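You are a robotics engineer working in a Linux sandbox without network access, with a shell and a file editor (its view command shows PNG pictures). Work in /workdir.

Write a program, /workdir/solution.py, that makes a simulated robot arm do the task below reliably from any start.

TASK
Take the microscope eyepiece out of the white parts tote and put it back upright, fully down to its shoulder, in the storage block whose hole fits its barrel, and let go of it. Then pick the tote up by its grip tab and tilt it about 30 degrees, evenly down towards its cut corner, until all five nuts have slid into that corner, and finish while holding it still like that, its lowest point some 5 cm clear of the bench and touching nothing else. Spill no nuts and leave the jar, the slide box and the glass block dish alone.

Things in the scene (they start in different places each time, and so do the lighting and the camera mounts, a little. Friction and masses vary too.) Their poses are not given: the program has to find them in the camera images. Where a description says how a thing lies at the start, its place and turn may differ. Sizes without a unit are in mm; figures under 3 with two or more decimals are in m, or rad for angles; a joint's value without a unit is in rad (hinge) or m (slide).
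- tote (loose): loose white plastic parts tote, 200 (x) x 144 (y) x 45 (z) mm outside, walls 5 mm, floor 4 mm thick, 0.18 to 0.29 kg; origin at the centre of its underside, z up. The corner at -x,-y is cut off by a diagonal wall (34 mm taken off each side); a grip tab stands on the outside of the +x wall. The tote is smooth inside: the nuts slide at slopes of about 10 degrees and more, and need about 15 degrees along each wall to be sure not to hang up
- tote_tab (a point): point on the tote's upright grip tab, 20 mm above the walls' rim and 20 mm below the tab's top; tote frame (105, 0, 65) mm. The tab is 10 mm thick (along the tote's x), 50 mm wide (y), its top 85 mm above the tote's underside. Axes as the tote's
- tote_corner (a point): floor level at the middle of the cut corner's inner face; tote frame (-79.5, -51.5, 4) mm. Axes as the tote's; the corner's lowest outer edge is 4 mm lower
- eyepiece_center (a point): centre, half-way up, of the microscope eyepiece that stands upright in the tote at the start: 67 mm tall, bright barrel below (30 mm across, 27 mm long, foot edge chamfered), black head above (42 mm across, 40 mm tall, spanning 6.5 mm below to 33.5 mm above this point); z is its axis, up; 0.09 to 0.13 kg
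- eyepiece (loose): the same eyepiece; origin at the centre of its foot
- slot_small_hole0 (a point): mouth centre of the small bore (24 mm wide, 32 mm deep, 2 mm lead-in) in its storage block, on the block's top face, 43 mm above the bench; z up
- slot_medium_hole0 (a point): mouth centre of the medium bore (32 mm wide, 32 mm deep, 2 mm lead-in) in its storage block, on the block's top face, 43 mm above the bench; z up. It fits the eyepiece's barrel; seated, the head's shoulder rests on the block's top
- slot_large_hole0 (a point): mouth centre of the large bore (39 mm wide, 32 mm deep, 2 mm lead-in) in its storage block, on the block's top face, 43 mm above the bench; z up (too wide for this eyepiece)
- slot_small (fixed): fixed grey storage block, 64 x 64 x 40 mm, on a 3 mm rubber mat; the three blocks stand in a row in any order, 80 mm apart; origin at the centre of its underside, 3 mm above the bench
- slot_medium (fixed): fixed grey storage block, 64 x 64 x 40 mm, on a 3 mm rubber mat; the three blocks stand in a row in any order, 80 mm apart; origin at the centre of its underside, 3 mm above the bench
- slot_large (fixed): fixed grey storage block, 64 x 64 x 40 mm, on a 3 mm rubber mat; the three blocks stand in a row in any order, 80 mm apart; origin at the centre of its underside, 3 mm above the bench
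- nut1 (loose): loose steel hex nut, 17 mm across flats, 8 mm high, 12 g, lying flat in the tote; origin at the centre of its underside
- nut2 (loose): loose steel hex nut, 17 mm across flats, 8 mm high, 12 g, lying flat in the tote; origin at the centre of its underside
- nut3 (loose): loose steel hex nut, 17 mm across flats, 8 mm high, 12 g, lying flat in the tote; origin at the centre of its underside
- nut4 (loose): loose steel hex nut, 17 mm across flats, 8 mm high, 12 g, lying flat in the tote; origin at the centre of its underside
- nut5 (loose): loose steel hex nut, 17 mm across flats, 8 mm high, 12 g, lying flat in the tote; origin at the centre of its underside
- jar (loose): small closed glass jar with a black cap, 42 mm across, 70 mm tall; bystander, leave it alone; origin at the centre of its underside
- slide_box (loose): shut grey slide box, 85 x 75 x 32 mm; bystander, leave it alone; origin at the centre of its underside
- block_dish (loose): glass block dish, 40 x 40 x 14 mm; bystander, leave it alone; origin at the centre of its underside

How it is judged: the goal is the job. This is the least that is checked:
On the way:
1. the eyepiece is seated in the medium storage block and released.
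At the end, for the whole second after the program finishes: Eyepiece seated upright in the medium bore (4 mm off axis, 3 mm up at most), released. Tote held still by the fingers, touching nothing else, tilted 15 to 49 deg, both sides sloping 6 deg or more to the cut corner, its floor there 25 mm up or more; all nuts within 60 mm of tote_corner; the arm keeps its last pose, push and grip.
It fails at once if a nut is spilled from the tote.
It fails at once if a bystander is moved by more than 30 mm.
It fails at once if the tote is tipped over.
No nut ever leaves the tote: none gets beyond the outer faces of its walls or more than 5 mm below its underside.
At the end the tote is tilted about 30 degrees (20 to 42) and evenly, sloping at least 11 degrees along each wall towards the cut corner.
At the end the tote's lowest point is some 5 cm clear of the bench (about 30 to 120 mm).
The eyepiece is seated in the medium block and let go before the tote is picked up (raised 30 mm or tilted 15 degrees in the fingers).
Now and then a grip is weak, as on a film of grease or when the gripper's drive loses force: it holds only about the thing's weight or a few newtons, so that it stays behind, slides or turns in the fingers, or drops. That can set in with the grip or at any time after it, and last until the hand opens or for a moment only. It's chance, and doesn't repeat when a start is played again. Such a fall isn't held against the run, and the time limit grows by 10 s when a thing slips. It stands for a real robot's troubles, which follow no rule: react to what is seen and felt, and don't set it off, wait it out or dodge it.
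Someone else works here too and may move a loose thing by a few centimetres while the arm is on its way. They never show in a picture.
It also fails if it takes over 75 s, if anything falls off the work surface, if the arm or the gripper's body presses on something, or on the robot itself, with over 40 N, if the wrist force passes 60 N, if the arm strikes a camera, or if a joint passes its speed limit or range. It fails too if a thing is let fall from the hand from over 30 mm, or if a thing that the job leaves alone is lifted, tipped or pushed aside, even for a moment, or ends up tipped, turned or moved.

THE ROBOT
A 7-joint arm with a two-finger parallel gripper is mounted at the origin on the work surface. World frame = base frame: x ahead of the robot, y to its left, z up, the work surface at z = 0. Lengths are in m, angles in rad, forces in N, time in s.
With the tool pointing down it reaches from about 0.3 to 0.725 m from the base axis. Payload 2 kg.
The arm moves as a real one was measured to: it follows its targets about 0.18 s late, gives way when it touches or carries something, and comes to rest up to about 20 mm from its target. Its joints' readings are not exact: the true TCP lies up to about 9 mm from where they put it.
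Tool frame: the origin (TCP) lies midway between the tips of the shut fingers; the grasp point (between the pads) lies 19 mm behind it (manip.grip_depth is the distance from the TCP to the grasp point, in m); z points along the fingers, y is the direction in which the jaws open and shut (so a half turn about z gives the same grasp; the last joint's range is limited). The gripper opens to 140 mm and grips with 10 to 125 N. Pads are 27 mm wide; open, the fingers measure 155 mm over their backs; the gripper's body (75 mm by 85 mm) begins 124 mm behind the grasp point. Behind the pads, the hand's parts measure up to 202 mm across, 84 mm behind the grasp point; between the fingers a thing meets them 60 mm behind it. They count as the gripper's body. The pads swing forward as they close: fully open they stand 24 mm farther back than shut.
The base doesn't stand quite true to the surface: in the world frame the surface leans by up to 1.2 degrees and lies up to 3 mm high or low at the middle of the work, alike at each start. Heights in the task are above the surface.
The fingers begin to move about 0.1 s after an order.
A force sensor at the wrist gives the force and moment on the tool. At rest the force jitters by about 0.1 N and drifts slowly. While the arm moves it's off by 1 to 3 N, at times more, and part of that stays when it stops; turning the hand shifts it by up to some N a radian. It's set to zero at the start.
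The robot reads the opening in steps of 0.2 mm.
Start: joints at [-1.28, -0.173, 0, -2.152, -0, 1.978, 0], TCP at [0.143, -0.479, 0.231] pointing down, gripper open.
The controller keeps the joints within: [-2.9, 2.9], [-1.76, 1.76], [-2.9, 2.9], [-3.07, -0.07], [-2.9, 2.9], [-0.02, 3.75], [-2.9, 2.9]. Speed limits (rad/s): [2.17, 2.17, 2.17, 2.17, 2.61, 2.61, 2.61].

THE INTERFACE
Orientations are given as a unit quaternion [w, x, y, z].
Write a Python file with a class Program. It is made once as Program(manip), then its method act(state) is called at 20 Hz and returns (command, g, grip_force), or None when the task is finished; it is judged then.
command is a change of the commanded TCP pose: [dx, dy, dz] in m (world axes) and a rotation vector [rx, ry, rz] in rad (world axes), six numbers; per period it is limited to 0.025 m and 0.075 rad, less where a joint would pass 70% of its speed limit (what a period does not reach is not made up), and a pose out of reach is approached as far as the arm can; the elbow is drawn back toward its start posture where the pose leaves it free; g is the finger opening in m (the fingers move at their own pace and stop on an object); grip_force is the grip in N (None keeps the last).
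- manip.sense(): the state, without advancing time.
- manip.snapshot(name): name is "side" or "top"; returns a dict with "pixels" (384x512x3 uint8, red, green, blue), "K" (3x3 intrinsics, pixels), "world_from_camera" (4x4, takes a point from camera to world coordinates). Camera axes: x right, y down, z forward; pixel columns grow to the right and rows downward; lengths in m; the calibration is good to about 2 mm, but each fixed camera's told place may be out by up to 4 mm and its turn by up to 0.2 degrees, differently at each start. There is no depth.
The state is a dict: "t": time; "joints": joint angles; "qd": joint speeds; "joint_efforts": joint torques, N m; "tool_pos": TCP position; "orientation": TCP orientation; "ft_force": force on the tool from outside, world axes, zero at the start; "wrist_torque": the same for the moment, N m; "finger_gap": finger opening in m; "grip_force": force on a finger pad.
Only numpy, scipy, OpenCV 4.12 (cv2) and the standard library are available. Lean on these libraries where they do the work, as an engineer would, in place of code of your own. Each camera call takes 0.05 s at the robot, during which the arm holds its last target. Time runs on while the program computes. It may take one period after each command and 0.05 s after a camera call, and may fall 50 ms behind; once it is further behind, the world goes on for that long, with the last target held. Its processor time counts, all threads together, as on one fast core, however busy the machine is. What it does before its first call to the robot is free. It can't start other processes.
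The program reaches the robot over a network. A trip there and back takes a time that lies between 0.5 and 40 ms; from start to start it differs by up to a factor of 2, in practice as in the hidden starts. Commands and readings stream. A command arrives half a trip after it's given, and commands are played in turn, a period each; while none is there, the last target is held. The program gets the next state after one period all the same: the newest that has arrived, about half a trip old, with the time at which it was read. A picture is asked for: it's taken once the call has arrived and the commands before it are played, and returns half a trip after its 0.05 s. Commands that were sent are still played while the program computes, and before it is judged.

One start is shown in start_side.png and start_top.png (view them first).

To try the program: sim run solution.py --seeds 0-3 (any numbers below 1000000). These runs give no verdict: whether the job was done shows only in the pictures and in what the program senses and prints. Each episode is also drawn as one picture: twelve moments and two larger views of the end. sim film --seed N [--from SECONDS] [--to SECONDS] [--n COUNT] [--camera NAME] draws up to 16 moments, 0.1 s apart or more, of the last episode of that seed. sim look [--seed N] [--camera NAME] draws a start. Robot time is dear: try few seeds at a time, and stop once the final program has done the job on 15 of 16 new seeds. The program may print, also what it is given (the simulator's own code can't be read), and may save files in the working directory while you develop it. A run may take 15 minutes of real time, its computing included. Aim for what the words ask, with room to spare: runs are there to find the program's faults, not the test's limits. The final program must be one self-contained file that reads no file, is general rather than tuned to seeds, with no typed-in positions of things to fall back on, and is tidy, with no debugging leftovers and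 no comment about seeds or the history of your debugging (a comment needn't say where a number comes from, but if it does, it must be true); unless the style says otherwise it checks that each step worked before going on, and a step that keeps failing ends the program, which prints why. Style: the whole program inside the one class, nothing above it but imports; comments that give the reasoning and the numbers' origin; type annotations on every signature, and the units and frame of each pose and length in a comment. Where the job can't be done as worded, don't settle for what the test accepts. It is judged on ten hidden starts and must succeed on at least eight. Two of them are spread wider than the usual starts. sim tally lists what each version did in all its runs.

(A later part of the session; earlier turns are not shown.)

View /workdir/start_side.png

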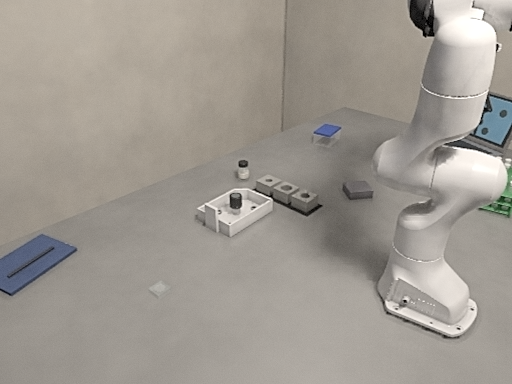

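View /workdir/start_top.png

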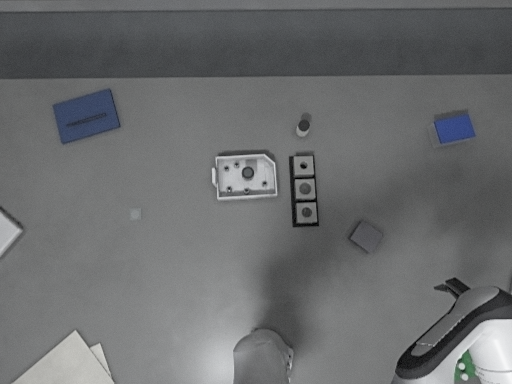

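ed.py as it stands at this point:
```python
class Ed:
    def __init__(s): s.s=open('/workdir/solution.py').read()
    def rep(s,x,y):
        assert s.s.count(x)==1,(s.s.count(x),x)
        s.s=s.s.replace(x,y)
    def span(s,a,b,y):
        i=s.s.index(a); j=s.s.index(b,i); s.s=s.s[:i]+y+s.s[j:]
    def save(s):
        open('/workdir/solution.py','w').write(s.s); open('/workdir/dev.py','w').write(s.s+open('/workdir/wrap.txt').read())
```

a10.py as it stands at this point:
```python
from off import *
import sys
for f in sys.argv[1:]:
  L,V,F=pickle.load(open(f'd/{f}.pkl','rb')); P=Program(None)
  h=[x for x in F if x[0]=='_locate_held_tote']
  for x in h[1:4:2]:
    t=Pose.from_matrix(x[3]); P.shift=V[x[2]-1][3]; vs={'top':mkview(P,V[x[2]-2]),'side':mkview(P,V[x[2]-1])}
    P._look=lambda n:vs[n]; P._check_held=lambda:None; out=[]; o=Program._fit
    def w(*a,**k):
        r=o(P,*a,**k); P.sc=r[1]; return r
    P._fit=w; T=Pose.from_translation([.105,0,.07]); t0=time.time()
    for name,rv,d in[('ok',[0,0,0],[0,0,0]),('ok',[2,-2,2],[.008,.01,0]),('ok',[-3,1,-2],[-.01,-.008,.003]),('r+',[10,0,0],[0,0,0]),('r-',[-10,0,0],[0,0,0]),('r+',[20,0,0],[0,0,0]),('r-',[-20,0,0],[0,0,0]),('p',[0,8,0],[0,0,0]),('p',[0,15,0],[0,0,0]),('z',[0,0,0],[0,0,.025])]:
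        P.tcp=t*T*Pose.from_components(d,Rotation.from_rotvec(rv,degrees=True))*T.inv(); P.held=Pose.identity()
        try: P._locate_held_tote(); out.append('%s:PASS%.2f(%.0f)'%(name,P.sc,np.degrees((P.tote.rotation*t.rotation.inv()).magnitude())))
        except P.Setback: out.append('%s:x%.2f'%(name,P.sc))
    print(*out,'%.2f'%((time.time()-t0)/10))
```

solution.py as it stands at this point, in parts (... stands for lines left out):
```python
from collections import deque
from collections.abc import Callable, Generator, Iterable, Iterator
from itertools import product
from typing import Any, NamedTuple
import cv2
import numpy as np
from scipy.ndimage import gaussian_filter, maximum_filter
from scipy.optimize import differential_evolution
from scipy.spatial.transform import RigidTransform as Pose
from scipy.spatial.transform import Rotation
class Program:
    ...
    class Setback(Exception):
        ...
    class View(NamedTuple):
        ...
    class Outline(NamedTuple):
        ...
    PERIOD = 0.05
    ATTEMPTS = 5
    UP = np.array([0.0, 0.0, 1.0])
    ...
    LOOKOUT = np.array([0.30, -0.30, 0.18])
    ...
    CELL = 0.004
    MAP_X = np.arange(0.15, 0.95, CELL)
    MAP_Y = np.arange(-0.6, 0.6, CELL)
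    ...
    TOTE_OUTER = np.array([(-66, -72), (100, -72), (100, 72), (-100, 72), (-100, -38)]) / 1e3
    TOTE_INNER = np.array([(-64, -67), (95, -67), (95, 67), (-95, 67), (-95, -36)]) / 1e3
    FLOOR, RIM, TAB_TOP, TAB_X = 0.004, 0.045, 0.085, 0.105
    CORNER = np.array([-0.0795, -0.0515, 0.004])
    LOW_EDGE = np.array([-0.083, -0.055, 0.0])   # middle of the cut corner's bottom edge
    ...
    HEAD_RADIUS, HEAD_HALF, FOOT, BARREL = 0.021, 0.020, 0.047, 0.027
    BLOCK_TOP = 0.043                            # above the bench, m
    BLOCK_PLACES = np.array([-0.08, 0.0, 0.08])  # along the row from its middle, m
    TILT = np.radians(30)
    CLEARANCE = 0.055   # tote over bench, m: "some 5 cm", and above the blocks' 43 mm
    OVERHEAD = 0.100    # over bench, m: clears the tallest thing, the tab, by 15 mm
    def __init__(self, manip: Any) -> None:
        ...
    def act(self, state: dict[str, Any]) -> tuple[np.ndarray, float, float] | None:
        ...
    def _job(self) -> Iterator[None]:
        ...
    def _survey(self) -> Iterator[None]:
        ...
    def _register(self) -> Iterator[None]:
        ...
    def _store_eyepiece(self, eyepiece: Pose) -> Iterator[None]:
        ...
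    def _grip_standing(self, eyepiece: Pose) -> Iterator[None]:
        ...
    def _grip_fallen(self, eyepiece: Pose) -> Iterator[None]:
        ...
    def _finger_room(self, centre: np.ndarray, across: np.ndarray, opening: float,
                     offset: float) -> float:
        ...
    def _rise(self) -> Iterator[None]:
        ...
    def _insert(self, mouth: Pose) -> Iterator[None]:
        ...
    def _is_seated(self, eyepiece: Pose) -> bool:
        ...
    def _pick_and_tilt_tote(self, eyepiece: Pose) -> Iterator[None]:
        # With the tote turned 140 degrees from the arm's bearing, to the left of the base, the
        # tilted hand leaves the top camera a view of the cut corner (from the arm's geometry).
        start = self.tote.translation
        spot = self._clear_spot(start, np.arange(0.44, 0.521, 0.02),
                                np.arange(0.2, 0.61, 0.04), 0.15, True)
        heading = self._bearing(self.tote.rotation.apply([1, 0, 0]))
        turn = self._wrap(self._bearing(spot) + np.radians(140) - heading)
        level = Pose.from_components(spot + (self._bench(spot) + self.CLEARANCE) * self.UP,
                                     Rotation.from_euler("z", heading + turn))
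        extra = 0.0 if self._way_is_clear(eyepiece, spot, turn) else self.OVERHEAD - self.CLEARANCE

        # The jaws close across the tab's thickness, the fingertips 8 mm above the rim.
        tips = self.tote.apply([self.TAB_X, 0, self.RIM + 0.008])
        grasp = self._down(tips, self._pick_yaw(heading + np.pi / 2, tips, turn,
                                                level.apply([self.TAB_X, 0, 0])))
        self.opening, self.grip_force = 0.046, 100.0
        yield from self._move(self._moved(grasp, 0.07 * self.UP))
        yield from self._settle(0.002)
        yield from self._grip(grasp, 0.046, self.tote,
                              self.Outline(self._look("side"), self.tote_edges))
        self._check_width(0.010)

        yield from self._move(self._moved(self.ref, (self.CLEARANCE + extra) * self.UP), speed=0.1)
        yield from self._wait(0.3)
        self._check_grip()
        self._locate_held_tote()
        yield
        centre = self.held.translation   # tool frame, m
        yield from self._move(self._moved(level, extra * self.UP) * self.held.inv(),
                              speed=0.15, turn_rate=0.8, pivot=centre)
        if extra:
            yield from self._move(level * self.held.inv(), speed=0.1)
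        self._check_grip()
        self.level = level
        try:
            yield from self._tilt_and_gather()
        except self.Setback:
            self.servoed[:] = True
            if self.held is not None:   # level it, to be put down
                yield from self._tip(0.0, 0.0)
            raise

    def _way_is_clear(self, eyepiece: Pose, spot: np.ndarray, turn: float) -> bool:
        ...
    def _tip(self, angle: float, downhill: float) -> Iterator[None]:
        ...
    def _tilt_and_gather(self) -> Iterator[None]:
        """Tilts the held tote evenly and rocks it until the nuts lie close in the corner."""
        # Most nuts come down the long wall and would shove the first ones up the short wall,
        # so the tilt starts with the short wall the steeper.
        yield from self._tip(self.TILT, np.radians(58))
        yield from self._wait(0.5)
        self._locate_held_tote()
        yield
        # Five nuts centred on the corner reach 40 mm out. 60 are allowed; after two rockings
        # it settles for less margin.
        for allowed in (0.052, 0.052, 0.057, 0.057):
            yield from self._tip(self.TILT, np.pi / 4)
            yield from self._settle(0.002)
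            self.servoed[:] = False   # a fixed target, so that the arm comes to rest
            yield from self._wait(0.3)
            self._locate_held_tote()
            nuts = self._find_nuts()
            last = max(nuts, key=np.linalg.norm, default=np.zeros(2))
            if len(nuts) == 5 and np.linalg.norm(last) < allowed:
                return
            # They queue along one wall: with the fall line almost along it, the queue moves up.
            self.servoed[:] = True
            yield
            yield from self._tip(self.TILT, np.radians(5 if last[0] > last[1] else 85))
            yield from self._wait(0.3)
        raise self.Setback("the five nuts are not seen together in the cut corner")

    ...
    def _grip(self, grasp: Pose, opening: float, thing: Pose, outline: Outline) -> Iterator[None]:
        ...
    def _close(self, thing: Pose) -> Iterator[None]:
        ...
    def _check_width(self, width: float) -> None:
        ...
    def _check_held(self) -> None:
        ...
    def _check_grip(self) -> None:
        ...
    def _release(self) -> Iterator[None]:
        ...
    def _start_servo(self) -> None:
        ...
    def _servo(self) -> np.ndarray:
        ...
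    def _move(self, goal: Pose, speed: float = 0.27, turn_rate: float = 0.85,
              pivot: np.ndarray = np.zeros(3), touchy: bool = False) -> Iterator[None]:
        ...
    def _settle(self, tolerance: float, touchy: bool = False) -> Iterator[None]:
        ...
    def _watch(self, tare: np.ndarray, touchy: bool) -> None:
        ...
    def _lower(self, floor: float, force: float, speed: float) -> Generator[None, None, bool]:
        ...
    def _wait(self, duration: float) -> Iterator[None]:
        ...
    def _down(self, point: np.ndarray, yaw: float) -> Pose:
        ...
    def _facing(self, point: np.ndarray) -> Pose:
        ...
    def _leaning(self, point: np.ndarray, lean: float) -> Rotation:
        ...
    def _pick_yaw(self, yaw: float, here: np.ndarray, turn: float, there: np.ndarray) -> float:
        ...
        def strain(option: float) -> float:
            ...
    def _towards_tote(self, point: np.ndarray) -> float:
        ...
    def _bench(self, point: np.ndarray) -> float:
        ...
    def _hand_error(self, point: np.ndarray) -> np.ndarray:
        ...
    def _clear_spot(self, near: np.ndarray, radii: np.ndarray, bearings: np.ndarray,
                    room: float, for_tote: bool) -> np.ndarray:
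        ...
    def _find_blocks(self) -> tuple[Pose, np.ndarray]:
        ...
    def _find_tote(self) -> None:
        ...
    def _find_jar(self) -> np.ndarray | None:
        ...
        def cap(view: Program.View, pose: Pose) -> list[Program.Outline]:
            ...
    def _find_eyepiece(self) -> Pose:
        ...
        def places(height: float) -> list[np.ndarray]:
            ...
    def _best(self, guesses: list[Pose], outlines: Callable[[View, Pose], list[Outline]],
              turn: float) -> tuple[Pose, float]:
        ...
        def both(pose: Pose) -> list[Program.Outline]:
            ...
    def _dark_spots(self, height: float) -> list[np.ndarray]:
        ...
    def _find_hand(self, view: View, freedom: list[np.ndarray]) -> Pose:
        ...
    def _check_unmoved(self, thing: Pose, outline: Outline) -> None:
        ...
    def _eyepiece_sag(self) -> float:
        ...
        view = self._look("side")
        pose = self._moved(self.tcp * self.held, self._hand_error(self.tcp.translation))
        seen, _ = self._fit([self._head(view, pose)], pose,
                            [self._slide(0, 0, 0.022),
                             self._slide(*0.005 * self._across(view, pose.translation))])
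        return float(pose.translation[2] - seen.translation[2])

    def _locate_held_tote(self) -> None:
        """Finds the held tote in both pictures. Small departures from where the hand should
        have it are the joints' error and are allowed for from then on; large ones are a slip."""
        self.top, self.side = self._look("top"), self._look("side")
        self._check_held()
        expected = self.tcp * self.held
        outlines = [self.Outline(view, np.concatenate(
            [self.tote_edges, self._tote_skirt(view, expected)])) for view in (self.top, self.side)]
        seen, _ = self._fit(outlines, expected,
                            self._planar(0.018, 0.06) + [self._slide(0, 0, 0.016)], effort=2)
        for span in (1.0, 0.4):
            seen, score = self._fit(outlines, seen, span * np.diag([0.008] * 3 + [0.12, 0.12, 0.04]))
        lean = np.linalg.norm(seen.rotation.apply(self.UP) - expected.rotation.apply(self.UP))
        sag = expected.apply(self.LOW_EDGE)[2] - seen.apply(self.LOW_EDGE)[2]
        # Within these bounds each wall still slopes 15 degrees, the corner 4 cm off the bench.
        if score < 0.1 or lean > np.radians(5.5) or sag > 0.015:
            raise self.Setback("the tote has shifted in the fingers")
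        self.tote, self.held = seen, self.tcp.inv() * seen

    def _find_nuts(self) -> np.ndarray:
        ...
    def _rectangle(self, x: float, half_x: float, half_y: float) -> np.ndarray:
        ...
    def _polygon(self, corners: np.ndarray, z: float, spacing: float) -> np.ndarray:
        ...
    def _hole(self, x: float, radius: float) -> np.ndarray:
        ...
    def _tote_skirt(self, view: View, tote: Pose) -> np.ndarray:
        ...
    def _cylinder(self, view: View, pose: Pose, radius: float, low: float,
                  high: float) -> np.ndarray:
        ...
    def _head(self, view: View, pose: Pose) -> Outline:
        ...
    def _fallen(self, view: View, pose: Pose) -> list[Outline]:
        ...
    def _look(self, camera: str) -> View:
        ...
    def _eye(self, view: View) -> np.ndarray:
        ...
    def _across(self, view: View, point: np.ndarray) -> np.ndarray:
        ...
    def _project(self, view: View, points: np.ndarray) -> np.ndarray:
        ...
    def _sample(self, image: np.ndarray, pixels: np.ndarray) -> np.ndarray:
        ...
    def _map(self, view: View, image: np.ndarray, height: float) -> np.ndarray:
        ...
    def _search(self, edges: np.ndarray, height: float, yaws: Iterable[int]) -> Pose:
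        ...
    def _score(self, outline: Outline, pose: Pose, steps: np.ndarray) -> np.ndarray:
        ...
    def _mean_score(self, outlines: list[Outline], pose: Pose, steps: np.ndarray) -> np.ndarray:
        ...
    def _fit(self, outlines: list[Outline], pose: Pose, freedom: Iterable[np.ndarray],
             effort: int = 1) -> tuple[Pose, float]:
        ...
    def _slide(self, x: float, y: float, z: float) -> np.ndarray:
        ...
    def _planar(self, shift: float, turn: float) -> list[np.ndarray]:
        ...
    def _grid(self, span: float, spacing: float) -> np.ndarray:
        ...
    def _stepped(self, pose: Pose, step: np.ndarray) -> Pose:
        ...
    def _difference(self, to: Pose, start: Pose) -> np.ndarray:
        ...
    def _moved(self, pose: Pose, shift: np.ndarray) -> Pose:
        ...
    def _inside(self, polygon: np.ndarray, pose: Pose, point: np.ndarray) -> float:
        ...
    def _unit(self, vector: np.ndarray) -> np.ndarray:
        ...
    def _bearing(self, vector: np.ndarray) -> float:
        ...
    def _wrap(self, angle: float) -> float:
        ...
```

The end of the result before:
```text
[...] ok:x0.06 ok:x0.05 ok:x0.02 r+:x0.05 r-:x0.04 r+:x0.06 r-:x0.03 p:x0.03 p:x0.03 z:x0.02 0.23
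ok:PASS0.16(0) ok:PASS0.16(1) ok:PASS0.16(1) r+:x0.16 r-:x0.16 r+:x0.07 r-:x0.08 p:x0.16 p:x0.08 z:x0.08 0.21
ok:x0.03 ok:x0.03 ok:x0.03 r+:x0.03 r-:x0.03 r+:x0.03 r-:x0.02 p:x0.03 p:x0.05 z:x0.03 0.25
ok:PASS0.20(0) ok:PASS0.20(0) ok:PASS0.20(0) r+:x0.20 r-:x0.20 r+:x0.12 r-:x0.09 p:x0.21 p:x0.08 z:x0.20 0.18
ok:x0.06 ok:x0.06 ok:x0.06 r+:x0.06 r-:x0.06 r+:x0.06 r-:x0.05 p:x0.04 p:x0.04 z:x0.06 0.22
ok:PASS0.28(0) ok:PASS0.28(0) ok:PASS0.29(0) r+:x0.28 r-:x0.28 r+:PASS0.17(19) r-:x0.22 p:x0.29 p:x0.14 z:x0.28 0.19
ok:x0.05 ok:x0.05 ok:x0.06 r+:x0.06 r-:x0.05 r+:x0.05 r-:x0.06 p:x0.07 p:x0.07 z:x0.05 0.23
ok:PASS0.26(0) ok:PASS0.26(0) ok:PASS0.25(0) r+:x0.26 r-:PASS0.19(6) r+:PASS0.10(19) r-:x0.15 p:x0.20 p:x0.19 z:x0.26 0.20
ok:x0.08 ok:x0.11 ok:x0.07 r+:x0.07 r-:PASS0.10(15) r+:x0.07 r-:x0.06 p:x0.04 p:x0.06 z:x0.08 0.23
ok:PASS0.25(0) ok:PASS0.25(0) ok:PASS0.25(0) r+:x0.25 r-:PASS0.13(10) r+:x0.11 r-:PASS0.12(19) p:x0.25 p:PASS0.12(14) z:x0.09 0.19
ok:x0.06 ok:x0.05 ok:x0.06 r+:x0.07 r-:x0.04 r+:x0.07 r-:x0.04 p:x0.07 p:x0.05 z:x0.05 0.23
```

```bash
cd /workdir; python3 - <<'E'
from ed import *
e=Ed()
e.span("        seen, _ = self._fit(outlines, expected,","        lean = np",'''        # A slipped tote half fits the expected pose, so the ways it can turn about the tab
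        # (rolled either way, or drooping; degrees) are tried as well.
        tab = Pose.from_translation([self.TAB_X, 0, self.RIM + 0.02])
        slips = [(0, 0), (-9, 0), (9, 0), (-20, 0), (20, 0), (0, -9)]
        starts = [expected * tab * Pose.from_rotation(Rotation.from_euler("xy", slip, degrees=True))
                  * tab.inv() for slip in slips]
        freedom = self._planar(0.018, 0.06) + [self._slide(0, 0, 0.016)]
        seen, _ = max((self._fit(outlines, start, freedom, effort=1 if any(slip) else 3)
                       for slip, start in zip(slips, starts)), key=lambda f: f[1])
        for span in (1.0, 0.4):
            seen, score = self._fit(outlines, seen, span * np.diag([0.008] * 3 + [0.1, 0.1, 0.04]))
''')
e.save()
E
sed -i "s/t=Pose.from_matrix(x\[3\]); P.shift/P=Program(None); t=Pose.from_matrix(x[3]); P.shift/; s/\[0,8,0\]/[0,9,0]/" a10.py
python3 a10.py r8105261772 r8086119924 r8084227855 r8111142354 r8124389888 r8148158158 r8142826898 r8168108350
```

```text
ok:PASS0.24(0) ok:PASS0.24(0) ok:PASS0.24(0) r+:x0.25 r-:x0.24 r+:x0.23 r-:x0.24 p:x0.24 p:x0.24 z:x0.24 0.50
ok:PASS0.21(0) ok:PASS0.21(0) ok:PASS0.20(0) r+:x0.20 r-:x0.21 r+:x0.20 r-:x0.21 p:x0.21 p:x0.21 z:x0.21 0.53
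ok:PASS0.22(0) ok:x0.21 ok:PASS0.22(0) r+:x0.22 r-:x0.21 r+:x0.20 r-:x0.21 p:x0.23 p:x0.15 z:x0.21 0.46
ok:PASS0.16(0) ok:PASS0.16(0) ok:PASS0.16(0) r+:x0.16 r-:x0.16 r+:x0.16 r-:x0.16 p:x0.16 p:x0.15 z:x0.16 0.48
ok:PASS0.21(0) ok:PASS0.21(0) ok:PASS0.21(0) r+:x0.23 r-:x0.21 r+:x0.22 r-:x0.21 p:x0.22 p:x0.22 z:x0.21 0.49
ok:PASS0.16(0) ok:PASS0.16(0) ok:PASS0.16(0) r+:x0.16 r-:x0.16 r+:x0.16 r-:x0.15 p:x0.16 p:x0.16 z:x0.16 0.48
ok:PASS0.16(0) ok:PASS0.16(1) ok:PASS0.16(0) r+:x0.17 r-:x0.16 r+:x0.17 r-:x0.16 p:x0.16 p:x0.13 z:PASS0.14(1) 0.50
ok:PASS0.19(0) ok:PASS0.20(0) ok:PASS0.19(0) r+:x0.19 r-:x0.20 r+:x0.19 r-:x0.20 p:x0.19 p:x0.19 z:x0.12 0.50
ok:PASS0.20(0) ok:PASS0.20(0) ok:PASS0.20(0) r+:x0.20 r-:x0.20 r+:x0.20 r-:x0.20 p:x0.21 p:x0.21 z:x0.18 0.48
ok:PASS0.13(2) ok:PASS0.13(2) ok:PASS0.13(2) r+:x0.13 r-:x0.13 r+:x0.13 r-:x0.12 p:x0.13 p:x0.13 z:x0.13 0.51
ok:PASS0.28(0) ok:PASS0.28(0) ok:PASS0.29(0) r+:x0.28 r-:x0.28 r+:x0.24 r-:x0.27 p:x0.29 p:x0.29 z:x0.28 0.43
ok:PASS0.23(0) ok:PASS0.23(0) ok:PASS0.22(0) r+:x0.22 r-:x0.23 r+:x0.22 r-:x0.23 p:x0.23 p:x0.22 z:x0.23 0.48
ok:PASS0.26(0) ok:PASS0.26(0) ok:PASS0.25(0) r+:x0.26 r-:x0.25 r+:x0.26 r-:x0.25 p:x0.26 p:x0.26 z:x0.20 0.44
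ok:PASS0.16(0) ok:PASS0.16(0) ok:PASS0.16(0) r+:x0.16 r-:x0.16 r+:x0.16 r-:x0.16 p:x0.16 p:x0.12 z:x0.16 0.47
ok:PASS0.25(0) ok:PASS0.25(1) ok:PASS0.25(0) r+:x0.25 r-:x0.24 r+:x0.25 r-:x0.24 p:x0.25 p:x0.25 z:PASS0.17(2) 0.42
ok:PASS0.25(0) ok:PASS0.23(0) ok:PASS0.25(0) r+:x0.25 r-:x0.23 r+:x0.25 r-:x0.23 p:x0.25 p:x0.17 z:x0.14 0.50
```

```bash
cd /workdir; python3 - <<'E'
from ed import *
e=Ed()
e.rep('''    def _locate_held_tote(self) -> None:
        """Finds the held tote in both pictures. Small departures from where the hand should
        have it are the joints' error and are allowed for from then on; large ones are a slip."""''','''    def _locate_held_tote(self) -> Pose:
        """The held tote in the tool frame, by both cameras. Small departures from where the
        hand should have it are the joints' error; large ones are a slip."""''')
e.rep("score < 0.1 or","score < 0.07 or")
e.rep("        self.tote, self.held = seen, self.tcp.inv() * seen\n","        self.tote = seen\n        return self.tcp.inv() * seen\n")
e.rep('''        yield from self._wait(0.5)
        self._locate_held_tote()''','''        yield from self._wait(0.5)
        self.held = self._locate_held_tote()''')
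e.rep('''            self._locate_held_tote()
            nuts''','''            self.held = self._locate_held_tote()
            nuts''')
w=open('wrap.txt').read().replace("try: super()._locate_held_tote()","try: return super()._locate_held_tote()").replace("        s.n('unmoved","        if sc[near].max()<.95*sc.max() or sc[near].max()<.6*b: s.n('unmoved").replace("*1e3); super()._check_unmoved","*1e3)\n        super()._check_unmoved")
w=w.replace("d[:3]*1e3,np.degrees(d[3:]),r[1])","d[2]*1e3)")
open('wrap.txt','w').write(w); e.save()
E
sim run dev.py --seeds 0,3,7,8,9,10,11,12 | grep -v -e drawn -e ' tote \[' 
```

```text
seed 0: ran (39.67 s, 1.67 s of it while the program computed)
  peaks (forces smoothed over 0.04 s; joint_speed as a share of its limit): {'wrist_N': 8.58, 'joint_speed': 0.5}
  printed:
    5.65 eye [563.4 238.3  44.1] [0. 0. 1.] over tote 51 vs bore [ -1.8 440.3   2.1] 0.538 jar True
    11.05 closed 38.7 59.6 q7 1.07
    11.05 _eyepiece_sag 0.372
    11.82 _eyepiece_sag 1.83
    15.28 _eyepiece_sag -0.879
    18.66 insert took 3.25 [-1.   0.7 25.7] [-2.5  1.2 11. ]
    21.29 eye [ 566.  -204.7   62. ] [0. 0. 1.] over tote 69.1 vs bore [ 0.7 -2.7 20. ] 0.422 jar True
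    21.29 spot [486.7 183.2   0. ] -138 clear True
    27.73 closed 6.7 98.7 q7 -0.269
    28.82 held [-7.5 -0.6  1. ] [0.5 1.4 2. ] 0.242 slopes [-1.  -0.7] low 58
    35.39 held [-11.6   5.7  -1.4] [3.1 2.  0.7] 0.263 slopes [18.4 22.7] low 50.1
    37.73 held [ 0.3  0.6 -0.9] [ 0.5 -0.1  0.4] 0.243 slopes [20.7 20.2] low 54.9
    37.73 NUTS [-40.4 -22.6  -7.1  18.5  36.9] [ 0.5  0.5  0.  -1.5 -0.   1.4  2.5]
    Done at 37.7 s: eyepiece seated, nuts in the corner
    d/r8496856269.pkl
seed 3: ran (45.82 s, 2.3 s of it while the program computed)
  peaks (forces smoothed over 0.04 s; joint_speed as a share of its limit): {'wrist_N': 9.94, 'joint_speed': 0.43}
  printed:
    6.92 eye [584.2  86.3  45.4] [0. 0. 1.] over tote 51 vs bore [-21.5 178.8   4.7] 0.591 jar True
    11.33 closed 38.7 59.4 q7 0.889
    11.33 _eyepiece_sag 0.467
    12.11 _eyepiece_sag 0.891
    14.58 _eyepiece_sag -1
    18.01 insert took 3.3 [-0.8 -0.1 26.3] [-2.6  0.1  7.8]
    20.96 eye [606.7 -92.9  60.7] [0. 0. 1.] over tote 66 vs bore [ 1.  -0.4 20. ] 0.493 jar True
    20.96 spot [486.7 183.2   0. ] 176 clear True
    27.72 closed 6.52 98 q7 1.93
    28.82 held [-7.8 -1.1 -1. ] [-1.   0.5  1.4] 0.164 slopes [ 0. -1.] low 55.7
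    36.29 held [ 13.2   8.4 -14.7] [ 2.6 -1.1  2.3] 0.152 slopes [15.4 22.3] low 41
    38.82 held [ 6.2 -2.8 -3.4] [0.2 0.9 0. ] 0.128 slopes [21.5 20.8] low 51.1
    38.82 NUTS [-66.5 -47.3 -47.2 -33.4  46. ] [ 0.5  0.4  0.  -1.4  0.   1.3 -0.7]
    43.77 held [-6.8  2.8  2.9] [0.5 0.8 0.1] 0.135 slopes [21.7 20.2] low 56.7
    43.77 NUTS [-44.5 -39.6 -28.2  31.9  50.1] [ 0.5  0.4  0.1 -1.5  0.   1.4 -0.7]
    Done at 43.8 s: eyepiece seated, nuts in the corner
    d/r8504665153.pkl
seed 7: ran (67.78 s, 2.27 s of it while the program computed)
  peaks (forces smoothed over 0.04 s; joint_speed as a share of its limit): {'wrist_N': 11.17, 'joint_speed': 0.49}
  printed:
    5.24 eye [453.1 203.2  43.5] [0. 0. 1.] over tote 51 vs bore [-32.8 484.1   0.1] 0.567 jar True
    10.82 closed 38.6 59.7 q7 1.13
    10.82 _eyepiece_sag -0.348
    10.82 !!WEAK
    Eyepiece, try 1, 11.6 s: the grip has faded to 17 N
    16.71 eye [459.9 207.2  43.3] [0. 0. 1.] over tote 51 vs bore [-26.1 488.1  -0.1] 0.564 jar True
    22.39 closed 38.6 59.8 q7 1.13
    22.39 _eyepiece_sag -0.445
    22.39 !!WEAK
    Eyepiece, try 2, 23.2 s: the grip has faded to 19 N
    28.33 eye [466.6 211.8  43.3] [0. 0. 1.] over tote 51 vs bore [-19.4 492.7  -0. ] 0.511 jar True
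    34.02 closed 38.6 59.7 q7 1.12
    34.02 _eyepiece_sag -0.707
    34.78 _eyepiece_sag 0.21
    38.45 _eyepiece_sag -1.9
    43.42 insert took 4.85 [-4.4  2.3 24.6] [ 1.3 -1.8 10.1]
    45.73 eye [ 483.5 -279.7   63.4] [0. 0. 1.] over tote 70.7 vs bore [-2.4  1.2 20. ] 0.429 jar True
    45.73 spot [460.5 194.7   0. ] -90.9 clear True
    52.22 closed 6.7 98.3 q7 0.431
    53.32 held [-4.8  2.5 -1.3] [-0.4 -0.1  0.9] 0.25 slopes [0.4 0.7] low 54
    58.83 held [-11.    6.5  -2.5] [1.2 1.9 1.6] 0.282 slopes [17.5 24.5] low 48.5
    60.99 held [ 0.7  0.7 -0.8] [ 0.3 -0.2 -0.2] 0.261 slopes [20.5 20.4] low 56.8
    60.99 NUTS [-60.7 -36.4 -16.5  15.3  20.9] [ 0.5  0.4  0.1 -1.6 -0.   1.5  2.5]
    65.84 held [ 0.2 -0.2  0.2] [-0.3 -0.1 -0. ] 0.262 slopes [20.6 20.8] low 55.1
    65.84 NUTS [-21.8  11.8  22.6  41.   45. ] [ 0.5  0.4  0.1 -1.6 -0.   1.5  2.4]
    Done at 65.8 s: eyepiece seated, nuts in the corner
    d/r8610505180.pkl
seed 8: stopped at 85.00 s: out of time (85.0 s, 4.62 s of it while the program computed)
  peaks (forces smoothed over 0.04 s; joint_speed as a share of its limit): {'wrist_N': 10.13, 'joint_speed': 0.44}
  printed:
    6.51 eye [569.7  83.3  45.5] [0. 0. 1.] over tote 51 vs bore [-38.8 342.1   2.3] 0.526 jar True
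    11.41 closed 38.7 59.3 q7 0.916
    11.41 _eyepiece_sag -0.609
    12.18 _eyepiece_sag 0.642
    15.32 _eyepiece_sag -1.11
    19.09 insert took 3.65 [-0.9 -0.6 25.7] [-2.1  1.7  8.2]
    21.83 eye [ 610.7 -259.8   63.2] [0. 0. 1.] over tote 68.8 vs bore [ 2.1 -1.  20. ] 0.455 jar True
    21.83 spot [470.4  95.4   0. ] 19.3 clear True
    28.49 closed 6.15 98.4 q7 -0.429
    28.54 !!WEAK
    29.59 held [-6.2  5.2 -7.1] [0.4 1.5 1.4] 0.249 slopes [1.2 0.8] low 44.5
    33.85 held [-11.7   9.   -8.1] [1.8 1.9 0.4] 0.189 slopes [18.2 24.2] low 42.2
    36.62 held [0.5 0.2 0.9] [-0.1 -0.6  1.1] 0.164 slopes [20.2 20.8] low 57.6
    36.62 NUTS [-55.  -36.6 -17.6   8.1  22.7] [ 0.4  0.3 -0.  -1.7 -0.   1.5 -0.7]
    41.52 held [-0.5  0.6  0.7] [ 0.3 -0.4 -0.2] 0.159 slopes [20.7 20. ] low 56
    41.52 NUTS [-20.8  -6.9  21.2  38.1  58. ] [ 0.3  0.3  0.  -1.7 -0.   1.5 -0.7]
    46.33 held [-0.1 -0.6 -0.3] [-0.4  0.5 -0.1] 0.166 slopes [20.7 21.3] low 54.1
    46.33 NUTS [-59.1 -39.5 -21.2  -5.5  19.4] [ 0.4  0.3 -0.  -1.7  0.   1.5 -0.7]
    51.23 held [0.2 0.3 0. ] [ 0.3 -0.6  0.2] 0.158 slopes [20.5 19.9] low 55.7
    51.23 NUTS [-20.8  -7.5  19.8  39.1  57.8] [ 0.3  0.3  0.  -1.7 -0.   1.5 -0.7]
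    Tote, try 1, 55.9 s: the five nuts are not seen together in the cut corner
    61.73 spot [480.5 138.2   0. ] 5.44 clear True
    69.33 closed 6.33 98.1 q7 -0.71
    70.43 held [-7.8  4.1 -2.7] [-0.5  1.2  1.3] 0.237 slopes [0.8 1. ] low 48.6
    74.31 held [-10.1   7.   -5.9] [1.  1.5 1.3] 0.185 slopes [17.3 24.8] low 45.1
    76.92 held [-0.4  1.   1.3] [-0.  -0.5 -0.2] 0.171 slopes [20.3 20.8] low 57.8
    76.92 NUTS [-56.  -37.2 -18.8   6.9  20.9] [ 0.4  0.4 -0.  -1.6  0.   1.4 -0.7]
    81.82 held [ 1.  -0.7 -0.7] [-0.  0. -0.] 0.166 slopes [20.8 20.5] low 54.2
    81.82 NUTS [-22.4  -7.1  18.7  37.   57.1] [ 0.4  0.4  0.  -1.6  0.   1.4 -0.7]
seed 9: ran (46.65 s, 1.75 s of it while the program computed)
  peaks (forces smoothed over 0.04 s; joint_speed as a share of its limit): {'wrist_N': 10.21, 'joint_speed': 0.48}
  printed:
    5.64 eye [471.3 107.   46.4] [0. 0. 1.] over tote 51 vs bore [ 31.5 257.6   5.2] 0.495 jar True
    10.43 closed 38.6 59.6 q7 1.02
    10.43 _eyepiece_sag 1.85
    11.19 _eyepiece_sag 1.75
    14.01 _eyepiece_sag -1.8
    16.73 insert took 2.6 [ 0.2  0.1 25.6] [-2.6  0.3  7.8]
    19.10 eye [ 439.6 -152.    61.2] [0. 0. 1.] over tote 65.9 vs bore [-0.2 -1.4 20. ] 0.476 jar True
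    19.10 spot [466.2 114.1   0. ] -122 clear True
    25.48 closed 6.7 98.3 q7 -0.125
    25.48 !!WEAK
    Tote, try 1, 26.2 s: it dropped out of the fingers
    28.86 spot [466.2 114.1   0. ] -123 clear True
    35.24 closed 6.7 98.3 q7 -0.144
    36.34 held [-4.5  1.2 -0.4] [0.9 1.  1.8] 0.246 slopes [-0.7 -0.5] low 55.9
    42.57 held [-10.9   6.4  -0.8] [2.6 1.6 1.3] 0.243 slopes [18.1 23.4] low 50.2
    44.69 held [-0.3  1.7  0.4] [ 0.6 -0.4  0.1] 0.198 slopes [20.5 20.1] low 56.4
    44.69 NUTS [-26.4 -10.4  18.5  22.6  35.4] [ 0.3  0.3  0.1 -1.7 -0.   1.5  2.5]
    Done at 44.7 s: eyepiece seated, nuts in the corner
    d/r8562006333.pkl
seed 10: ran (36.71 s, 1.52 s of it while the program computed)
  peaks (forces smoothed over 0.04 s; joint_speed as a share of its limit): {'wrist_N': 10.56, 'joint_speed': 0.52}
  printed:
    6.45 eye [587.6  11.   46. ] [0. 0. 1.] over tote 51 vs bore [  8.7 192.9   4.3] 0.544 jar True
    10.82 closed 38.7 59.3 q7 0.826
    10.82 _eyepiece_sag 1.21
    11.60 _eyepiece_sag 1.59
    14.12 _eyepiece_sag 1.73
    17.68 insert took 3.45 [ 0.2 -1.3 27.8] [-2.6  0.3  9. ]
    20.37 eye [ 580.3 -182.2   61.8] [0. 0. 1.] over tote 66.7 vs bore [ 1.5 -0.3 20. ] 0.428 jar True
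    20.37 spot [509.6 103.3   0. ] -124 clear True
    25.35 closed 6.88 98.4 q7 -0.212
    26.45 held [-2.4 -0.4  0.5] [0.5 0.6 1.8] 0.246 slopes [-0.2 -0.3] low 51.7
    32.65 held [-8.1  4.5 -0.7] [2.7 1.8 1.6] 0.211 slopes [18.2 23.5] low 50.2
    34.78 held [ 0.4  0.2 -0.5] [ 0.1 -0.  -0.4] 0.179 slopes [20.7 20.8] low 55
    34.78 NUTS [-25.5 -24.4  -8.3  15.5  33.2] [ 0.3  0.4  0.1 -1.5 -0.   1.4  2.5]
    Done at 34.8 s: eyepiece seated, nuts in the corner
    d/r8546647587.pkl
seed 11: stopped at 85.00 s: out of time (85.0 s, 5.79 s of it while the program computed)
  peaks (forces smoothed over 0.04 s; joint_speed as a share of its limit): {'wrist_N': 11.78, 'joint_speed': 0.65}
  printed:
    6.72 eye [532.7  64.9  45.8] [0. 0. 1.] over tote 51 vs bore [-59.2 193.2   4.8] 0.54 jar True
    12.38 closed 38.7 59.3 q7 0.898
    12.38 _eyepiece_sag 0.603
    13.15 _eyepiece_sag 0.969
    15.73 _eyepiece_sag -0.612
    18.77 insert took 2.9 [-0.8 -1.5 26.4] [-2.3  0.2 10.5]
    21.62 eye [ 595.8 -127.2   61. ] [0. 0. 1.] over tote 66.1 vs bore [ 3.9  1.  20. ] 0.343 jar True
    21.62 spot [431.2  87.4   0. ] -126 clear True
    29.23 closed 6.7 98.6 q7 -0.212
    30.33 held [-4.2  1.6  0.7] [0.3 0.3 1.5] 0.2 slopes [-0.1 -0. ] low 56.1
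    36.61 held [-12.1   3.   -5.2] [2.9 1.4 0.2] 0.191 slopes [18.4 23.1] low 45.2
    39.08 held [ 0.1  0.6 -0.1] [ 0.5 -0.3  0.4] 0.184 slopes [20.6 20.2] low 56.4
    39.08 NUTS [-56.  -37.3 -17.5   7.2  23.5] [ 0.3  0.2  0.1 -1.8 -0.   1.5  2.5]
    43.91 held [ 0.7 -0.1 -0.2] [ 1.   0.3 -0.4] 0.182 slopes [21.6 19.7] low 54
    43.91 NUTS [-22.1  -6.1  19.4  39.5  58.1] [ 0.3  0.2  0.1 -1.8 -0.   1.5  2.5]
    48.72 held [-1.6  0.3  0.2] [-1.2 -0.   0.4] 0.187 slopes [19.9 21.8] low 55.2
    48.72 NUTS [-58.9 -40.1 -21.4  -4.   18.7] [ 0.4  0.2 -0.  -1.8 -0.   1.5  2.5]
    53.67 held [0.7 0.3 0.1] [0.7 0.2 0.1] 0.184 slopes [21.3 19.9] low 54.5
    53.67 NUTS [-17.6   7.2  21.2  40.3  60.1] [ 0.3  0.2  0.  -1.8 -0.   1.5  2.5]
    Tote, try 1, 58.4 s: the five nuts are not seen together in the cut corner
    63.19 spot [499.7 143.7   0. ] 5.69 clear True
    69.27 unmoved near 0.16 far 0.08 before 0.27 [0. 0.]
    70.14 closed 6.33 98.1 q7 -0.66
    71.24 held [-5.3  4.3 -2.7] [1.3 0.7 2.3] 0.231 slopes [ 1.3 -1. ] low 49.9
    75.38 held [-8.2  5.4 -6.4] [-0.   1.6  2.6] 0.182 slopes [17.  25.6] low 43.9
    78.13 held [-0.4  2.   2.7] [ 1.6  0.3 -1.5] 0.156 slopes [21.7 19.6] low 58.2
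    78.13 NUTS [-56.3 -38.3 -19.3   4.1  20.8] [ 0.4  0.4 -0.  -1.5  0.   1.4 -0.7]
    82.97 held [0.8 0.7 0.6] [ 0.  -0.  -0.8] 0.174 slopes [20.7 20.5] low 55.5
    82.97 NUTS [-22.3   6.1  16.5  37.5  56.1] [ 0.4  0.4  0.  -1.5 -0.   1.4 -0.7]
seed 12: ran (43.99 s, 2.04 s of it while the program computed)
  peaks (forces smoothed over 0.04 s; joint_speed as a share of its limit): {'wrist_N': 6.63, 'joint_speed': 0.5}
  printed:
    5.99 eye [532.  237.6  41.6] [0. 0. 1.] over tote 51 vs bore [-16.3 365.3   0.7] 0.552 jar True
    10.97 closed 38.7 59.6 q7 1.09
    10.97 _eyepiece_sag 0.403
    11.74 _eyepiece_sag 0.62
    14.92 _eyepiece_sag -1.6
    18.03 insert took 3 [-0.6 -0.4 25.7] [-3.3  0.8 12. ]
    20.71 eye [ 548.  -126.1   60.8] [0. 0. 1.] over tote 69.6 vs bore [-0.3  1.6 20. ] 0.49 jar True
    20.71 spot [486.7 183.2   0. ] -162 clear True
    26.64 closed 6.7 98.3 q7 -0.665
    27.74 held [-6.9 -0.2 -1.3] [-0.6  0.   1.9] 0.232 slopes [ 0.5 -0.2] low 52.6
    34.83 held [-8.6  8.  -6.1] [3.3 1.5 0.6] 0.224 slopes [18.  22.4] low 46.4
    37.23 held [ 0.   0.3 -0. ] [ 0.1 -0.4 -0.1] 0.223 slopes [20.3 20.5] low 56
    37.23 NUTS [-54.8 -37.1 -19.3   8.1  22.3] [ 0.5  0.5  0.  -1.5 -0.   1.4  2.4]
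    42.09 held [ 0.6  0.  -0.1] [ 0.2  0.  -0.1] 0.226 slopes [20.9 20.3] low 55
    42.09 NUTS [-33.3 -16.4  10.9  26.1  46. ] [ 0.5  0.5  0.  -1.5 -0.   1.4  2.4]
    Done at 42.1 s: eyepiece seated, nuts in the corner
    d/r8611572999.pkl
8 run
```

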